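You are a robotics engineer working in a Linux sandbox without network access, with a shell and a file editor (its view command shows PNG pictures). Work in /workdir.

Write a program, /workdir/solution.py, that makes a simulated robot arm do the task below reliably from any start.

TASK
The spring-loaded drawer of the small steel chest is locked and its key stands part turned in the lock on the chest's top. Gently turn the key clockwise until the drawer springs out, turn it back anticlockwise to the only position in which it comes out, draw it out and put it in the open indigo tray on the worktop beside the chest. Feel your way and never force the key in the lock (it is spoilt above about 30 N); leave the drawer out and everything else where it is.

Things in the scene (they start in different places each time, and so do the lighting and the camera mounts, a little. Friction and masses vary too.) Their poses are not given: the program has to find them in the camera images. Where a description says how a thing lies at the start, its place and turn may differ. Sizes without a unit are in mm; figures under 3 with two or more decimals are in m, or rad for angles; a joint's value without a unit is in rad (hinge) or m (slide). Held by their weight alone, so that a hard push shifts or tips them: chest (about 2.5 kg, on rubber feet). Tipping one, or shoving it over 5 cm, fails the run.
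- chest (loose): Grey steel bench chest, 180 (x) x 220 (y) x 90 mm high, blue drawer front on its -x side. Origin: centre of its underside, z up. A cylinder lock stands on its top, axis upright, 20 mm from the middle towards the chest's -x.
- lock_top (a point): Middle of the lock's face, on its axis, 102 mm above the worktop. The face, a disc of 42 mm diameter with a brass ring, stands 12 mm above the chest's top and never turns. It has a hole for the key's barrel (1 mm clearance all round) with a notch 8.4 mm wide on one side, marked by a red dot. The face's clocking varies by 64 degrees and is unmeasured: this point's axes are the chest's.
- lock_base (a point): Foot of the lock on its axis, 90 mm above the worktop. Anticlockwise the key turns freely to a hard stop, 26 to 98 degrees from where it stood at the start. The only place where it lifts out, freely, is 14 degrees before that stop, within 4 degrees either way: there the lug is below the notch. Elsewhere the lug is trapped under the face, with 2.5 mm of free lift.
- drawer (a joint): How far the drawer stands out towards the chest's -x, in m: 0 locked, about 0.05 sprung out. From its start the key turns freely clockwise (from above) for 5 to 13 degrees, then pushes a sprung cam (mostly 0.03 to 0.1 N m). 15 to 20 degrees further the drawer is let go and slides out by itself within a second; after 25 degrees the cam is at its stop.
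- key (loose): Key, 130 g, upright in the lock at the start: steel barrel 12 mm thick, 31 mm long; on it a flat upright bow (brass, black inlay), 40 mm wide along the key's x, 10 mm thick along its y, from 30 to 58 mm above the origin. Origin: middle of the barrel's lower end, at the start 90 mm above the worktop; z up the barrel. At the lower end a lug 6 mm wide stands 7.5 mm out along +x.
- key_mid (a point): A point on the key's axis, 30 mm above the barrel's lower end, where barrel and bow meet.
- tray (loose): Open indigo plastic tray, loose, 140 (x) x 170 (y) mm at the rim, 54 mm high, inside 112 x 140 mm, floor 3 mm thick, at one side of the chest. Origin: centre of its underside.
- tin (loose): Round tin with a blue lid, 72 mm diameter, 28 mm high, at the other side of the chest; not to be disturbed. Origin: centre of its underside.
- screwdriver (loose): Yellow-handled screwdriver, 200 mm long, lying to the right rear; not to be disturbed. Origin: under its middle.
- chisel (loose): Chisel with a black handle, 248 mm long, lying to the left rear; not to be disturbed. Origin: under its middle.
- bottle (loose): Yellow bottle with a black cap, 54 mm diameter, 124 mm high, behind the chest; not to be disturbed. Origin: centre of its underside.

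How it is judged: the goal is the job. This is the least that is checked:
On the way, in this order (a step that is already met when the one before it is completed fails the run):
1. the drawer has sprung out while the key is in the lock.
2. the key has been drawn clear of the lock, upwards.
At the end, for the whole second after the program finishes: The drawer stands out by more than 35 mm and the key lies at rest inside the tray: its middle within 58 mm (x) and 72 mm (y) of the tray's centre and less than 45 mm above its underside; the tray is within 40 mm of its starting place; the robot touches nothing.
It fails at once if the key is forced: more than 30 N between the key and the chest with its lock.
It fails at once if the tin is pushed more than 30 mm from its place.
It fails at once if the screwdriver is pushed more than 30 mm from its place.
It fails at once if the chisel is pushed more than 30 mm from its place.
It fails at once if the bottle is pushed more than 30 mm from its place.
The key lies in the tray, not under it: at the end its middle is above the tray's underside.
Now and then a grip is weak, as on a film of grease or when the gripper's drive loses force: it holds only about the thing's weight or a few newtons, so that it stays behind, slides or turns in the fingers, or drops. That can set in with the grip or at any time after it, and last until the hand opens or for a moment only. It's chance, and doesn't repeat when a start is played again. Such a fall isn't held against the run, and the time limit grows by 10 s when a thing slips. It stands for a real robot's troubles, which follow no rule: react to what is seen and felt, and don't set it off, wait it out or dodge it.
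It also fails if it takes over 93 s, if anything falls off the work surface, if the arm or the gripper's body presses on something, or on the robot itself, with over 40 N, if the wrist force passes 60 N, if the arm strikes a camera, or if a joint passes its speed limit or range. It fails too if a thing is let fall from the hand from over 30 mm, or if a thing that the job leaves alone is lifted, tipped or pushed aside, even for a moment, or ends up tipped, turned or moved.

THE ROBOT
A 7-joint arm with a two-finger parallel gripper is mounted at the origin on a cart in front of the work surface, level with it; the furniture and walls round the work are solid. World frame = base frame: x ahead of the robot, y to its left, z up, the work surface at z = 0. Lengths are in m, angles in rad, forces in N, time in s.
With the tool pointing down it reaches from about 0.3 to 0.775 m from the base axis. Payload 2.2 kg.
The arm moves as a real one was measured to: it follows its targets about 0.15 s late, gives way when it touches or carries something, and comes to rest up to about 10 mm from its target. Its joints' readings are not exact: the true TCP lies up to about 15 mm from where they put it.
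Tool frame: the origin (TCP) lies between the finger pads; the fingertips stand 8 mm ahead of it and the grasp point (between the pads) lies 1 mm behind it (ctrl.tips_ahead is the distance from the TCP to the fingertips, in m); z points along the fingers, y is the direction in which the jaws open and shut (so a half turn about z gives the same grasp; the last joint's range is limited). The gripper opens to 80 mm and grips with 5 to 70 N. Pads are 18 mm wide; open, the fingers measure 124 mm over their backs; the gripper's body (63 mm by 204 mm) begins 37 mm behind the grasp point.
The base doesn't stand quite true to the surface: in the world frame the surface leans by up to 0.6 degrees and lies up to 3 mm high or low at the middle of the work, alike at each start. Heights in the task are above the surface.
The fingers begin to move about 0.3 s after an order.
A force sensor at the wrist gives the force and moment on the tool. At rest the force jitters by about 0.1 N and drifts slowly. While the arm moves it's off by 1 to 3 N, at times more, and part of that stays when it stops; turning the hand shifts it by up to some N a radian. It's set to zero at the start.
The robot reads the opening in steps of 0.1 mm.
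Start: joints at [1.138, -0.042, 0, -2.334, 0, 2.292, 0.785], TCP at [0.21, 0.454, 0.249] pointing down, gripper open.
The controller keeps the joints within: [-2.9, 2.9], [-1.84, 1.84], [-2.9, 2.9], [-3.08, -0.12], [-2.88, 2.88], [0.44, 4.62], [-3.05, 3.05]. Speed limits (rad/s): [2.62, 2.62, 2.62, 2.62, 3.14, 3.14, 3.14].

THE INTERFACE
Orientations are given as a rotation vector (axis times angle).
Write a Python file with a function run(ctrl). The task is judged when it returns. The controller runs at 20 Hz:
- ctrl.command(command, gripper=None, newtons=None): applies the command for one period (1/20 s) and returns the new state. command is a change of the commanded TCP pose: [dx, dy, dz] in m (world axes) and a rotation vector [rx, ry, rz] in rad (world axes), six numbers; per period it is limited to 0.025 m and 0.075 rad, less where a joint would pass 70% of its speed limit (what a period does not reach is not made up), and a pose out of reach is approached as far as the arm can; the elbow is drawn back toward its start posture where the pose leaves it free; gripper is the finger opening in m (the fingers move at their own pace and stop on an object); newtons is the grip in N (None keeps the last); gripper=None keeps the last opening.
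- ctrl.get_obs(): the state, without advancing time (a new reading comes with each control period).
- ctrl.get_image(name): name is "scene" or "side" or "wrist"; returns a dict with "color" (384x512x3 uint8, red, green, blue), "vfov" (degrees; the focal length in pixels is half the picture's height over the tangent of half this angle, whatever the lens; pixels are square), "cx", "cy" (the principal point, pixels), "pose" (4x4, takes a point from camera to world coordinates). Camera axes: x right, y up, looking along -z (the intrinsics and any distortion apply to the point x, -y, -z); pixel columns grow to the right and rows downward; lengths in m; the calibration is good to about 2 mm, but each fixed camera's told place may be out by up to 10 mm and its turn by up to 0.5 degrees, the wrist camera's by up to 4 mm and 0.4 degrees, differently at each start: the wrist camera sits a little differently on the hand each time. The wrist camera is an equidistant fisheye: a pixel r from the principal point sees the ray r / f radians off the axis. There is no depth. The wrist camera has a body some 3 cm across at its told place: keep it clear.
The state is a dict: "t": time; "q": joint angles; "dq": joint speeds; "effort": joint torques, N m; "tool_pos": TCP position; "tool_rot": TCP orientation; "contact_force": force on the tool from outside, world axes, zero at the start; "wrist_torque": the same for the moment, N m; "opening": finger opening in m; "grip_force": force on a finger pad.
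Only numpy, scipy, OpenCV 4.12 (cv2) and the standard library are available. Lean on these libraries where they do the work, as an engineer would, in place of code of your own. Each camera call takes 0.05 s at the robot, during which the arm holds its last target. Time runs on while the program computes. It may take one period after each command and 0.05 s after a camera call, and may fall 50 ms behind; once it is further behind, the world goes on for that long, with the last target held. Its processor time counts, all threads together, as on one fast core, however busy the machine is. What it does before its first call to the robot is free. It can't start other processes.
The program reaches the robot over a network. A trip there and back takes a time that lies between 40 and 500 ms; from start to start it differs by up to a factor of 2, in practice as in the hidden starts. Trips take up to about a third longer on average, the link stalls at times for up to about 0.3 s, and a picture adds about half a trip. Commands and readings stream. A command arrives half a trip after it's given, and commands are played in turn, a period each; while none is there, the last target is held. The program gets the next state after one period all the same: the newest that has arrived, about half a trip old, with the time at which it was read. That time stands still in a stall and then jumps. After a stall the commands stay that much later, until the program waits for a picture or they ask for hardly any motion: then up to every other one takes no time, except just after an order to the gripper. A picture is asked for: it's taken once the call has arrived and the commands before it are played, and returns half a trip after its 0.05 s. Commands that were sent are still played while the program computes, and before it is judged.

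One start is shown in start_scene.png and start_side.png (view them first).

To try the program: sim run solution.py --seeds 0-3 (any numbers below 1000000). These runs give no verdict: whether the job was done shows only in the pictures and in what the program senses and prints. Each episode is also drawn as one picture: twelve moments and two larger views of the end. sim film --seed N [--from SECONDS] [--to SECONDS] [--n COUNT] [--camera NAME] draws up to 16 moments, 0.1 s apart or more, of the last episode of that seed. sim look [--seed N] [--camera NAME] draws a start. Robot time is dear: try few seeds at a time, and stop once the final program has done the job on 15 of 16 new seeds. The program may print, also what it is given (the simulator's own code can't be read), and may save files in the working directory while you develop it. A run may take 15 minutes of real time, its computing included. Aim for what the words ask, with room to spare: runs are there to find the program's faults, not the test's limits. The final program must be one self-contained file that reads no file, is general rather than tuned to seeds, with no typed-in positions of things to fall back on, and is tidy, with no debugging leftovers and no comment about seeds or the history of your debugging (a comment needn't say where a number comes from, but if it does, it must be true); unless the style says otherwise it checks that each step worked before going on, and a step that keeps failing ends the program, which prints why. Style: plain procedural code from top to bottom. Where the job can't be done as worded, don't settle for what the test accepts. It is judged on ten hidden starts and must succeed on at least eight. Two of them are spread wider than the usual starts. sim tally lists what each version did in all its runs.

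View /workdir/start_scene.png

View /workdir/start_side.png

```bash
cd /workdir; ls -la; sim --help; sim run --help; sim look --help; sim film --help; nproc; python3 -V
```

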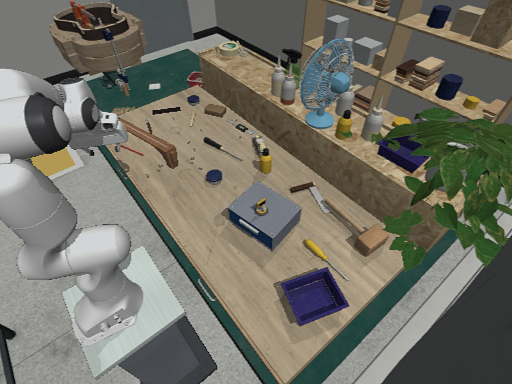

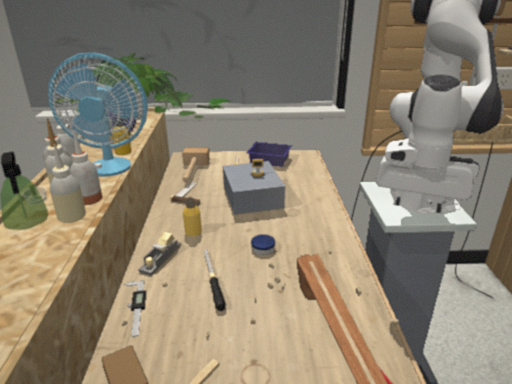

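```text
total 656
drwxr-xr-x  3 agent agent   4096 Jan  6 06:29 .
drwxr-xr-x 23 root  root    4096 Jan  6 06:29 ..
drwxr-xr-x  2 agent agent   4096 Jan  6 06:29 pics
-rw-r--r--  1 agent agent 338702 Jan  1  1970 start_scene.png
-rw-r--r--  1 agent agent 317959 Jan  1  1970 start_side.png
usage: sim [-h] {run,look,film,tally} ...

positional arguments:
  {run,look,film,tally}

options:
  -h, --help            show this help message and exit
usage: sim run [-h] [--seeds SEEDS] [--film] program

positional arguments:
  program

options:
  -h, --help     show this help message and exit
  --seeds SEEDS
  --film
usage: sim look [-h] [--seed SEED] [--camera CAMERA]

options:
  -h, --help       show this help message and exit
  --seed SEED
  --camera CAMERA
usage: sim film [-h] [--seed SEED] [--from START] [--to STOP] [--n N]
                [--camera CAMERA]

options:
  -h, --help       show this help message and exit
  --seed SEED
  --from START
  --to STOP
  --n N
  --camera CAMERA
4
Python 3.13.15
```

```bash
cd /workdir; for s in 0 1 2 3; do sim look --seed $s; done; sim look --seed 0 --camera wrist; ls -la pics; sim tally; python3 -c "import matplotlib; print(matplotlib.__version__)"; pip list 2>/dev/null
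```

```text
picture: /workdir/pics/look_1.png
picture: /workdir/pics/look_2.png
picture: /workdir/pics/look_3.png
picture: /workdir/pics/look_4.png
picture: /workdir/pics/look_5.png
total 1596
drwxr-xr-x 2 agent agent   4096 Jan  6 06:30 .
drwxr-xr-x 3 agent agent   4096 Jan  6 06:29 ..
-rw-r--r-- 1 agent agent 331919 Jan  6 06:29 look_1.png
-rw-r--r-- 1 agent agent 341537 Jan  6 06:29 look_2.png
-rw-r--r-- 1 agent agent 341420 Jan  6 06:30 look_3.png
-rw-r--r-- 1 agent agent 339138 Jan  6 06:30 look_4.png
-rw-r--r-- 1 agent agent 258868 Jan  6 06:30 look_5.png
no runs yet
Traceback (most recent call last):
  File "<string>", line 1, in <module>
    import matplotlib; print(matplotlib.__version__)
    ^^^^^^^^^^^^^^^^^
ModuleNotFoundError: No module named 'matplotlib'
```

```bash
cd /workdir; python3 -c "
import cv2,numpy as np
im=[cv2.imread(f'pics/look_{i}.png') for i in range(1,6)]
print([i.shape for i in im])
cv2.imwrite('/tmp/m.png',np.vstack([np.hstack(im[:2]),np.hstack(im[2:4])]))"
```

View /tmp/m.png

View /workdir/pics/look_5.png

```text
[(384, 512, 3), (384, 512, 3), (384, 512, 3), (384, 512, 3), (384, 512, 3)]
```

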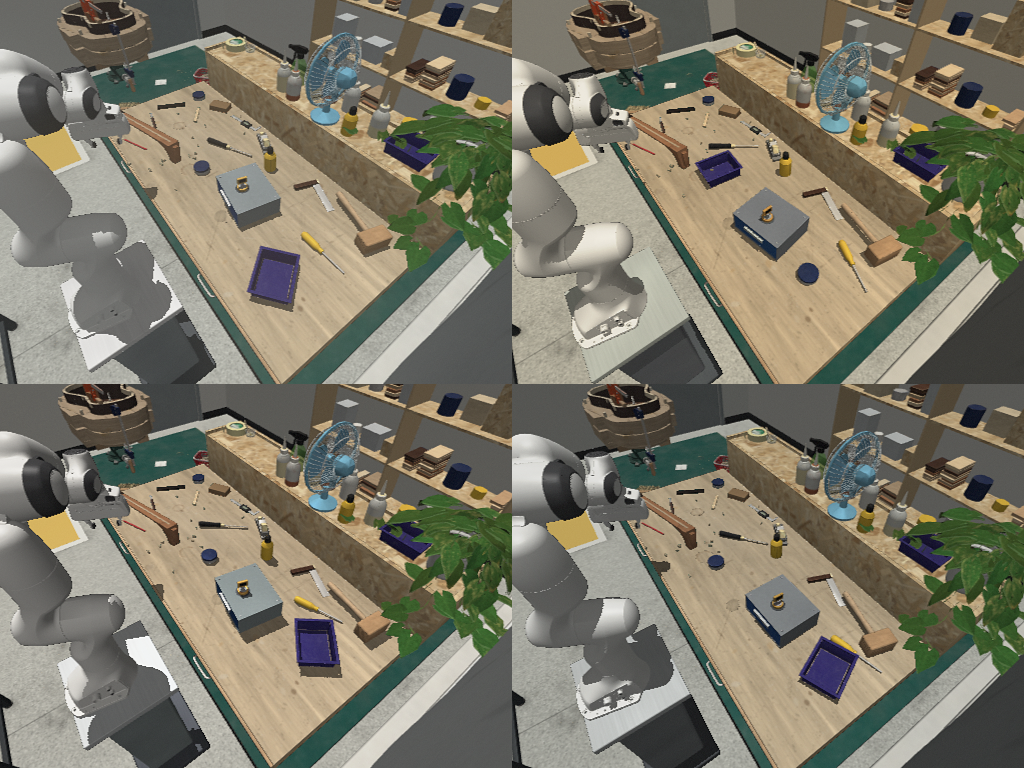

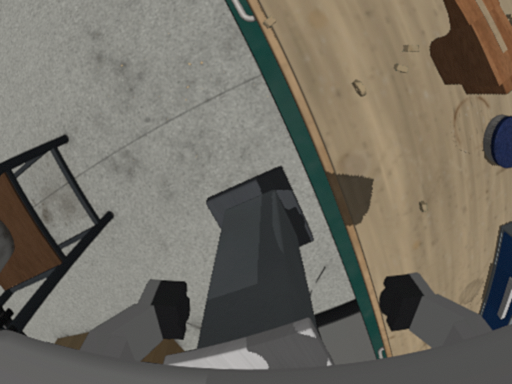

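```bash
mkdir -p /workdir/dev /workdir/d; cd /workdir; cat > dev/probe.py <<'E'
import numpy as np, pickle, time
from scipy.spatial.transform import Rotation as R
def run(ctrl):
    np.set_printoptions(precision=4,suppress=True)
    o=ctrl.get_obs(); print(o, ctrl.tips_ahead, [a for a in dir(ctrl) if a[0]!='_'])
    rec=[]; log=[]
    def snap(n):
        im=ctrl.get_image(n); o=ctrl.get_obs(); rec.append((n,im,o))
        print(n,o['t'],{k:v for k,v in im.items() if k!='color'})
        if n=='wrist':
            Rt=R.from_rotvec(o['tool_rot']).as_matrix()
            print('in tool',Rt.T@(im['pose'][:3,3]-o['tool_pos']),Rt.T@im['pose'][:3,:3])
    for n in ('scene','side','wrist'): snap(n)
    p=np.array(o['tool_pos']); r=R.from_rotvec(o['tool_rot'])
    def move(P,yaw,T):
        nonlocal p,r
        rt=R.from_euler('z',yaw)*R.from_euler('x',np.pi)
        dv=(rt*r.inv()).as_rotvec(); dp=np.array(P)-p; n=int(T*20)
        s=np.linspace(0,1,n+1); s=s*s*(3-2*s)
        for d in list(np.diff(s))+[0]*20:
            o=ctrl.command(np.r_[dp*d,dv*d]); p=p+dp*d; r=R.from_rotvec(dv*d)*r; log.append((p,r.as_rotvec(),o))
        print(P,yaw,o['tool_pos'],(R.from_rotvec(o['tool_rot'])*r.inv()).as_rotvec(),o['q'],o['contact_force'],o['wrist_torque'])
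    print(r.as_matrix())
    move([.45,0,.30],0,3); snap('wrist')
    move([.5,0,.22],0,1.5); snap('wrist');snap('scene');snap('side')
    pickle.dump((rec,log),open('d/probe.pkl','wb'))
E
sim run dev/probe.py --seeds 0
```

```text
seed 0: ran (8.92 s)
  peaks (forces smoothed over 0.04 s; joint_speed as a share of its limit): {'wrist_N': 0.61, 'joint_speed': 0.17}
  printed:
    {'t': 0.0, 'q': array([ 1.1379, -0.0423,  0.0001, -2.3363,  0.    ,  2.2924,  0.7854]), 'dq': array([-0.0014, -0.0003, -0.001 ,  0.0001,  0.0004,  0.0018,  0.0004]), 'effort': array([ -0.1245, -27.1742,  -0.1503,  20.9947,   0.4635,   2.365 ,
             0.049 ]), 'tool_pos': array([0.2094, 0.4532, 0.2486]), 'tool_rot': array([ 2.6459,  1.6922, -0.0021]), 'contact_force': array([0., 0., 0.]), 'wrist_torque': array([-0.0027, -0.0017, -0.004 ]), 'grip_force': 0.0, 'opening': 0.08054599999999999} 0.008 ['MotionError', 'command', 'get_image', 'get_obs', 'tips_ahead']
    scene 0.125 {'vfov': 64.9350660038099, 'cx': 251.86362314416206, 'cy': 187.4433246570741, 'pose': array([[ 0.798 ,  0.4606, -0.3885,  0.1219],
           [-0.6017,  0.5749, -0.5544, -0.6085],
           [-0.032 ,  0.6762,  0.736 ,  0.9628],
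           [ 0.    ,  0.    ,  0.    ,  1.    ]])}
    side 0.2833 {'vfov': 50.65510180762976, 'cx': 250.06936414963008, 'cy': 189.7810616678213, 'pose': array([[-1.    , -0.0061, -0.0055,  0.5814],
           [-0.0021, -0.453 ,  0.8915,  1.2431],
           [-0.0079,  0.8915,  0.453 ,  0.6993],
           [ 0.    ,  0.    ,  0.    ,  1.    ]])}
    wrist 0.4417 {'vfov': 65.70646984690485, 'cx': 255.04363451227, 'cy': 189.5138852472162, 'pose': array([[ 0.9079,  0.3923,  0.1476,  0.2314],
           [-0.4192,  0.8501,  0.3189,  0.5277],
           [-0.0004, -0.3514,  0.9362,  0.3317],
           [ 0.    ,  0.    ,  0.    ,  1.    ]])}
    in tool [ 0.0768 -0.0113 -0.0832] [[ 0.0003  0.9368  0.3499]
     [ 1.     -0.0004  0.0003]
     [ 0.0004  0.3499 -0.9368]]
    [[ 0.4194  0.9078 -0.0007]
     [ 0.9078 -0.4194 -0.0014]
     [-0.0016  0.     -1.    ]]
    [0.45, 0, 0.3] 0 [0.4495 0.0004 0.2988] [-0.0093 -0.0218  0.0069] [ 0.2572 -0.2804 -0.2455 -2.4496 -0.0951  2.1967  0.8537] [ 0.7297 -0.5018 -0.1551] [-0.002  -0.0003 -0.0049]
    wrist 4.6083 {'vfov': 65.70646984690485, 'cx': 255.04363451227, 'cy': 189.5138852472162, 'pose': array([[ 0.0057,  0.9442,  0.3294,  0.5244],
           [-0.9999,  0.0023,  0.0107,  0.0129],
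           [ 0.0094, -0.3295,  0.9441,  0.3836],
           [ 0.    ,  0.    ,  0.    ,  1.    ]])}
    in tool [ 0.0768 -0.0114 -0.0832] [[ 0.0019  0.9368  0.3498]
     [ 1.     -0.0021  0.0001]
     [ 0.0008  0.3498 -0.9368]]
    [0.5, 0, 0.22] 0 [ 0.4949 -0.      0.2204] [-0.0172  0.0122 -0.008 ] [ 0.1185 -0.002  -0.1142 -2.3683 -0.0244  2.3538  0.815 ] [ 0.5391 -0.3642 -0.0588] [ 0.0058 -0.0573 -0.0172]
    wrist 7.2667 {'vfov': 65.70646984690485, 'cx': 255.04363451227, 'cy': 189.5138852472162, 'pose': array([[-0.0076,  0.9324,  0.3614,  0.5728],
           [-0.9998, -0.0132,  0.013 ,  0.0121],
           [ 0.0169, -0.3612,  0.9323,  0.3024],
           [ 0.    ,  0.    ,  0.    ,  1.    ]])}
    in tool [ 0.0768 -0.0113 -0.0832] [[ 0.0003  0.9368  0.3499]
     [ 1.     -0.0004  0.0003]
     [ 0.0004  0.3499 -0.9368]]
    scene 7.425 {'vfov': 64.9350660038099, 'cx': 251.86362314416206, 'cy': 187.4433246570741, 'pose': array([[ 0.798 ,  0.4606, -0.3885,  0.1219],
           [-0.6017,  0.5749, -0.5544, -0.6085],
           [-0.032 ,  0.6762,  0.736 ,  0.9628],
           [ 0.    ,  0.    ,  0.    ,  1.    ]])}
    side 7.5833 {'vfov': 50.65510180762976, 'cx': 250.06936414963008, 'cy': 189.7810616678213, 'pose': array([[-1.    , -0.0061, -0.0055,  0.5814],
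           [-0.0021, -0.453 ,  0.8915,  1.2431],
           [-0.0079,  0.8915,  0.453 ,  0.6993],
           [ 0.    ,  0.    ,  0.    ,  1.    ]])}
seed 0 drawn, picture: /workdir/pics/film_1_0.png
1 run
```

```bash
cd /workdir; python3 -c "
import cv2,numpy as np,pickle
rec,log=pickle.load(open('d/probe.pkl','rb'))
im=[r[1]['color'][...,::-1] for r in rec[3:]]
cv2.imwrite('/tmp/m.png',cv2.resize(np.vstack([np.hstack(im[:2]),np.hstack(im[2:4])]),None,fx=1.6,fy=1.6,interpolation=cv2.INTER_CUBIC))
np.set_printoptions(precision=4,suppress=True,linewidth=200)
for p,r,o in log[::3]: print(round(o['t'],3),p,o['tool_pos']-p,o['contact_force'],o['wrist_torque'])
"
```

View /tmp/m.png

```text
0.492 [0.2096 0.4528 0.2487] [-0.0002  0.0004 -0.    ] [-0.0349  0.1128 -0.1115] [0.0056 0.0071 0.0033]
0.642 [0.2124 0.4474 0.2493] [-0.0031  0.0058 -0.0007] [-0.0985  0.0491  0.0869] [-0.0044 -0.0014 -0.0052]
0.792 [0.2184 0.4361 0.2505] [-0.0084  0.0163 -0.0024] [-0.7251  0.6991 -0.1838] [ 0.0363  0.0471 -0.0039]
0.942 [0.2272 0.4196 0.2524] [-0.0113  0.0273 -0.0064] [-0.8286 -0.2862 -0.9234] [0.0494 0.025  0.0027]
1.092 [0.2384 0.3986 0.2548] [-0.0122  0.0361 -0.0095] [-0.3035  0.6079 -0.2703] [ 0.0613 -0.0147 -0.0073]
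1.242 [0.2516 0.3737 0.2576] [-0.014   0.0428 -0.0098] [-0.8528  1.1735 -0.3476] [ 0.0504 -0.0107  0.0056]
1.392 [0.2665 0.3456 0.2608] [-0.0163  0.048  -0.0098] [-0.0631  1.4388 -0.4438] [ 0.0356 -0.0062 -0.0039]
1.542 [0.2827 0.3151 0.2643] [-0.0177  0.0518 -0.0102] [-0.4899  1.5976 -0.1877] [ 0.0098 -0.0203  0.0121]
1.692 [0.2999 0.2827 0.2679] [-0.0186  0.0541 -0.0105] [ 0.2658 -0.3688 -0.8145] [ 0.0021 -0.0169  0.0016]
1.842 [0.3177 0.2492 0.2717] [-0.0192  0.0553 -0.0104] [ 0.7922  0.0894 -0.4292] [ 0.0057 -0.0223  0.0037]
1.992 [0.3357 0.2153 0.2756] [-0.0195  0.0553 -0.0101] [0.6758 0.6429 0.1998] [-0.0045 -0.0306 -0.0098]
2.142 [0.3536 0.1815 0.2794] [-0.0196  0.0544 -0.0097] [-0.9034  1.1561  0.3466] [-0.0266 -0.0373 -0.0066]
2.292 [0.371  0.1487 0.2831] [-0.0193  0.0525 -0.0092] [1.6307 0.5915 0.588 ] [-0.0335 -0.0377 -0.0082]
2.442 [0.3876 0.1175 0.2867] [-0.0193  0.0496 -0.0095] [ 0.628   1.0867 -1.2949] [-0.0463 -0.0437 -0.008 ]
2.592 [0.403  0.0885 0.29  ] [-0.0196  0.0458 -0.01  ] [-0.516  -0.7848 -0.131 ] [-0.0521 -0.0348 -0.0075]
2.742 [0.4168 0.0625 0.2929] [-0.0195  0.0415 -0.0075] [ 1.4352  1.1375 -2.0165] [-0.0575 -0.0346  0.0031]
2.892 [0.4287 0.0401 0.2955] [-0.0195  0.0363 -0.004 ] [ 0.5656 -2.1068  0.9419] [-0.0663  0.0023 -0.0054]
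3.042 [0.4383 0.022  0.2975] [-0.0175  0.03   -0.0025] [ 0.3479 -0.8577  1.3529] [-0.0813  0.0009 -0.0048]
3.192 [0.4453 0.0089 0.299 ] [-0.0135  0.0227 -0.0024] [ 0.5613 -1.5422  0.542 ] [-0.0703 -0.001  -0.0124]
3.342 [0.4492 0.0015 0.2998] [-0.0085  0.0141 -0.0022] [ 1.0303 -1.6585 -0.5095] [-0.0611 -0.0074 -0.007 ]
3.492 [ 0.45 -0.    0.3 ] [-0.0032  0.0042 -0.0017] [ 0.9812 -0.1644 -0.4129] [-0.0483 -0.0118 -0.0121]
3.642 [ 0.45 -0.    0.3 ] [-0.0005 -0.0008 -0.0016] [ 0.5215 -1.1183 -0.6861] [-0.0745 -0.0232 -0.0144]
3.792 [ 0.45 -0.    0.3 ] [-0.0002  0.0001 -0.0016] [ 0.6694 -0.6225 -0.0706] [-0.0149 -0.0029 -0.0118]
3.942 [ 0.45 -0.    0.3 ] [-0.0004  0.0006 -0.0013] [ 0.4694 -0.2992 -0.387 ] [-0.0004  0.0068 -0.0193]
4.092 [ 0.45 -0.    0.3 ] [-0.0004  0.0003 -0.0012] [ 0.5818 -0.4554 -0.0247] [-0.0088 -0.01   -0.0086]
4.242 [ 0.45 -0.    0.3 ] [-0.0005  0.0003 -0.0011] [ 0.6476 -0.5121  0.1703] [-0.0074 -0.0033 -0.0214]
4.392 [ 0.45 -0.    0.3 ] [-0.0005  0.0004 -0.0012] [ 0.5924 -0.431  -0.2059] [-0.0167 -0.019  -0.0117]
4.708 [ 0.4506 -0.      0.299 ] [-0.0012  0.0003 -0.0001] [ 0.5635 -0.5828 -0.0642] [-0.0124 -0.0009 -0.0018]
4.858 [ 0.4537 -0.      0.2941] [-0.0043  0.0003  0.0046] [ 0.6374 -0.6691 -0.0219] [-0.0066 -0.0154 -0.0108]
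5.008 [ 0.4588 -0.      0.286 ] [-0.0095  0.0003  0.0105] [ 0.9661 -0.8646  0.1594] [-0.0045 -0.014  -0.0079]
5.158 [ 0.4652 -0.      0.2756] [-0.0152  0.0003  0.0153] [-0.4857 -1.1996 -0.997 ] [-0.0108 -0.0181 -0.0139]
5.308 [ 0.4725 -0.      0.264 ] [-0.0183  0.0004  0.0182] [ 0.9407 -1.2968 -0.6099] [ 0.0064 -0.0409 -0.0115]
5.458 [ 0.48  -0.     0.252] [-0.019   0.0003  0.0186] [-0.0604 -0.8189  0.4607] [ 0.0004 -0.0517 -0.0109]
5.608 [ 0.487  -0.      0.2407] [-0.0186  0.0003  0.0176] [ 0.7649 -0.0629  0.2593] [ 0.0061 -0.0485 -0.0055]
5.758 [ 0.4931 -0.      0.231 ] [-0.0172  0.0002  0.0156] [ 0.8822 -1.3475  0.2797] [ 0.0035 -0.0578 -0.0054]
5.908 [ 0.4976 -0.      0.2239] [-0.0148  0.0002  0.0122] [ 1.1127 -1.0573  0.1393] [ 0.     -0.0699  0.0044]
6.058 [ 0.4998 -0.      0.2203] [-0.0114  0.0001  0.0072] [ 1.0882 -0.3864 -0.1529] [ 0.013  -0.0601 -0.0106]
6.208 [ 0.5  -0.    0.22] [-0.0075  0.0001  0.0017] [ 0.3692 -0.8524 -0.045 ] [ 0.0013 -0.0716 -0.0146]
6.358 [ 0.5  -0.    0.22] [-0.0057  0.     -0.0001] [ 0.788  -0.5252 -0.2465] [ 0.0064 -0.0728 -0.019 ]
6.508 [ 0.5  -0.    0.22] [-0.0051  0.      0.0003] [ 0.3199 -0.642   0.0278] [ 0.0014 -0.0629  0.0063]
6.658 [ 0.5  -0.    0.22] [-0.0051 -0.      0.0004] [ 0.6938 -0.4154  0.0519] [ 0.0076 -0.0643 -0.0134]
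6.808 [ 0.5  -0.    0.22] [-0.0051  0.      0.0004] [ 0.7275 -0.6211 -0.0428] [ 0.0019 -0.0552 -0.0192]
6.958 [ 0.5  -0.    0.22] [-0.0051 -0.      0.0004] [ 0.5883 -0.425  -0.0529] [ 0.02   -0.0505 -0.0206]
7.108 [ 0.5  -0.    0.22] [-0.0051 -0.      0.0004] [ 0.5391 -0.3642 -0.0588] [ 0.0058 -0.0573 -0.0172]
```

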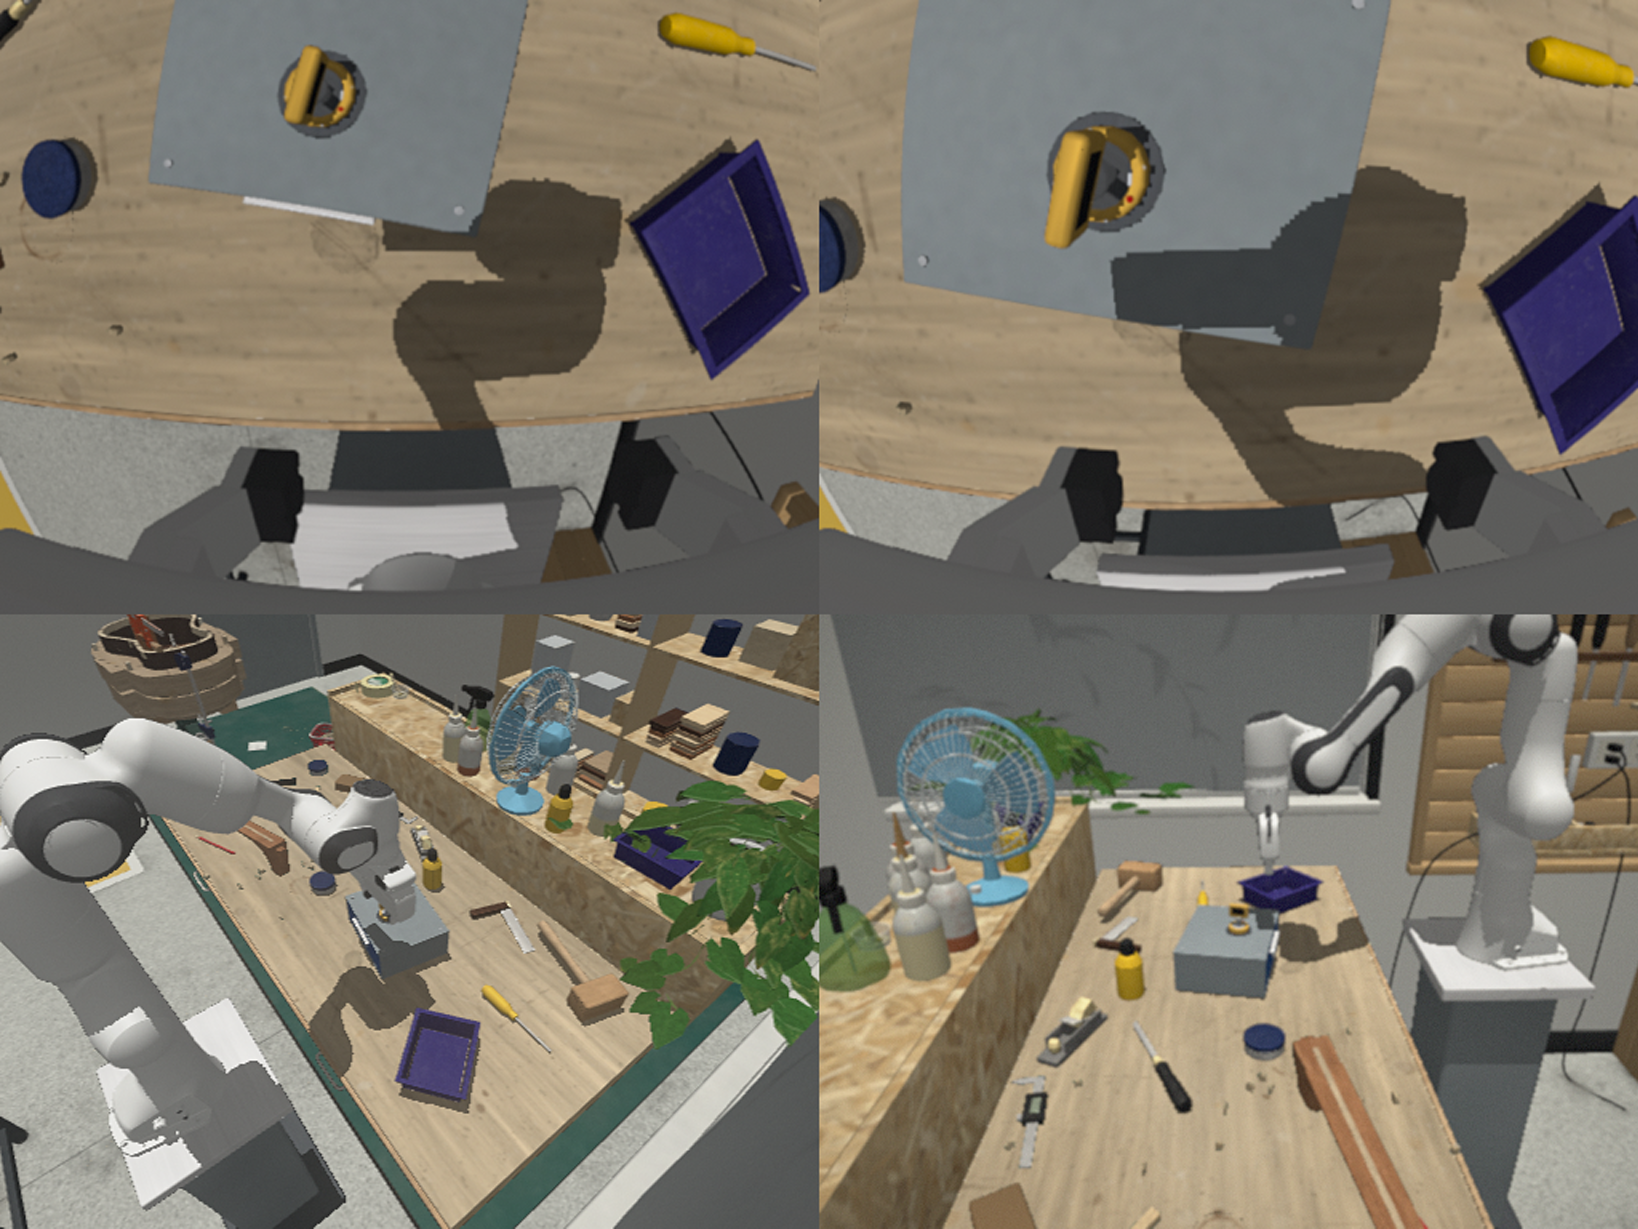

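```bash
cd /workdir; mkdir -p d/look; for s in $(seq 4 23); do f=$(sim look --seed $s | awk '{print $2}'); cp $f d/look/scene_$s.png; done; for s in 0 1 2 3; do cp pics/look_$((s+1)).png d/look/scene_$s.png; done
for s in $(seq 0 7); do f=$(sim look --seed $s --camera wrist| awk '{print $2}'); cp $f d/look/wrist_$s.png; done
python3 -c "
import cv2,numpy as np,pickle
im=[cv2.imread(f'd/look/scene_{i}.png')[110:350,140:400] for i in range(24)]
cv2.imwrite('/tmp/m.png',np.vstack([np.hstack(im[i:i+6]) for i in range(0,24,6)]))
im=[cv2.resize(cv2.imread(f'd/look/wrist_{i}.png')[250:360,110:460],None,fx=2.4,fy=2.4,interpolation=cv2.INTER_CUBIC) for i in range(8)]
cv2.imwrite('/tmp/w.png',np.vstack([np.hstack(im[i:i+2]) for i in range(0,8,2)]))
rec,log=pickle.load(open('d/probe.pkl','rb'))
c=rec[4][1]['color'][...,::-1]
z=lambda a:cv2.resize(a,(600,600),interpolation=cv2.INTER_CUBIC)
cv2.imwrite('/tmp/z.png',np.hstack([z(c[60:160,125:225]),z(c[260:360,110:210]),z(c[260:360,365:465])]))
"
```

View /tmp/m.png

View /tmp/w.png

View /tmp/z.png

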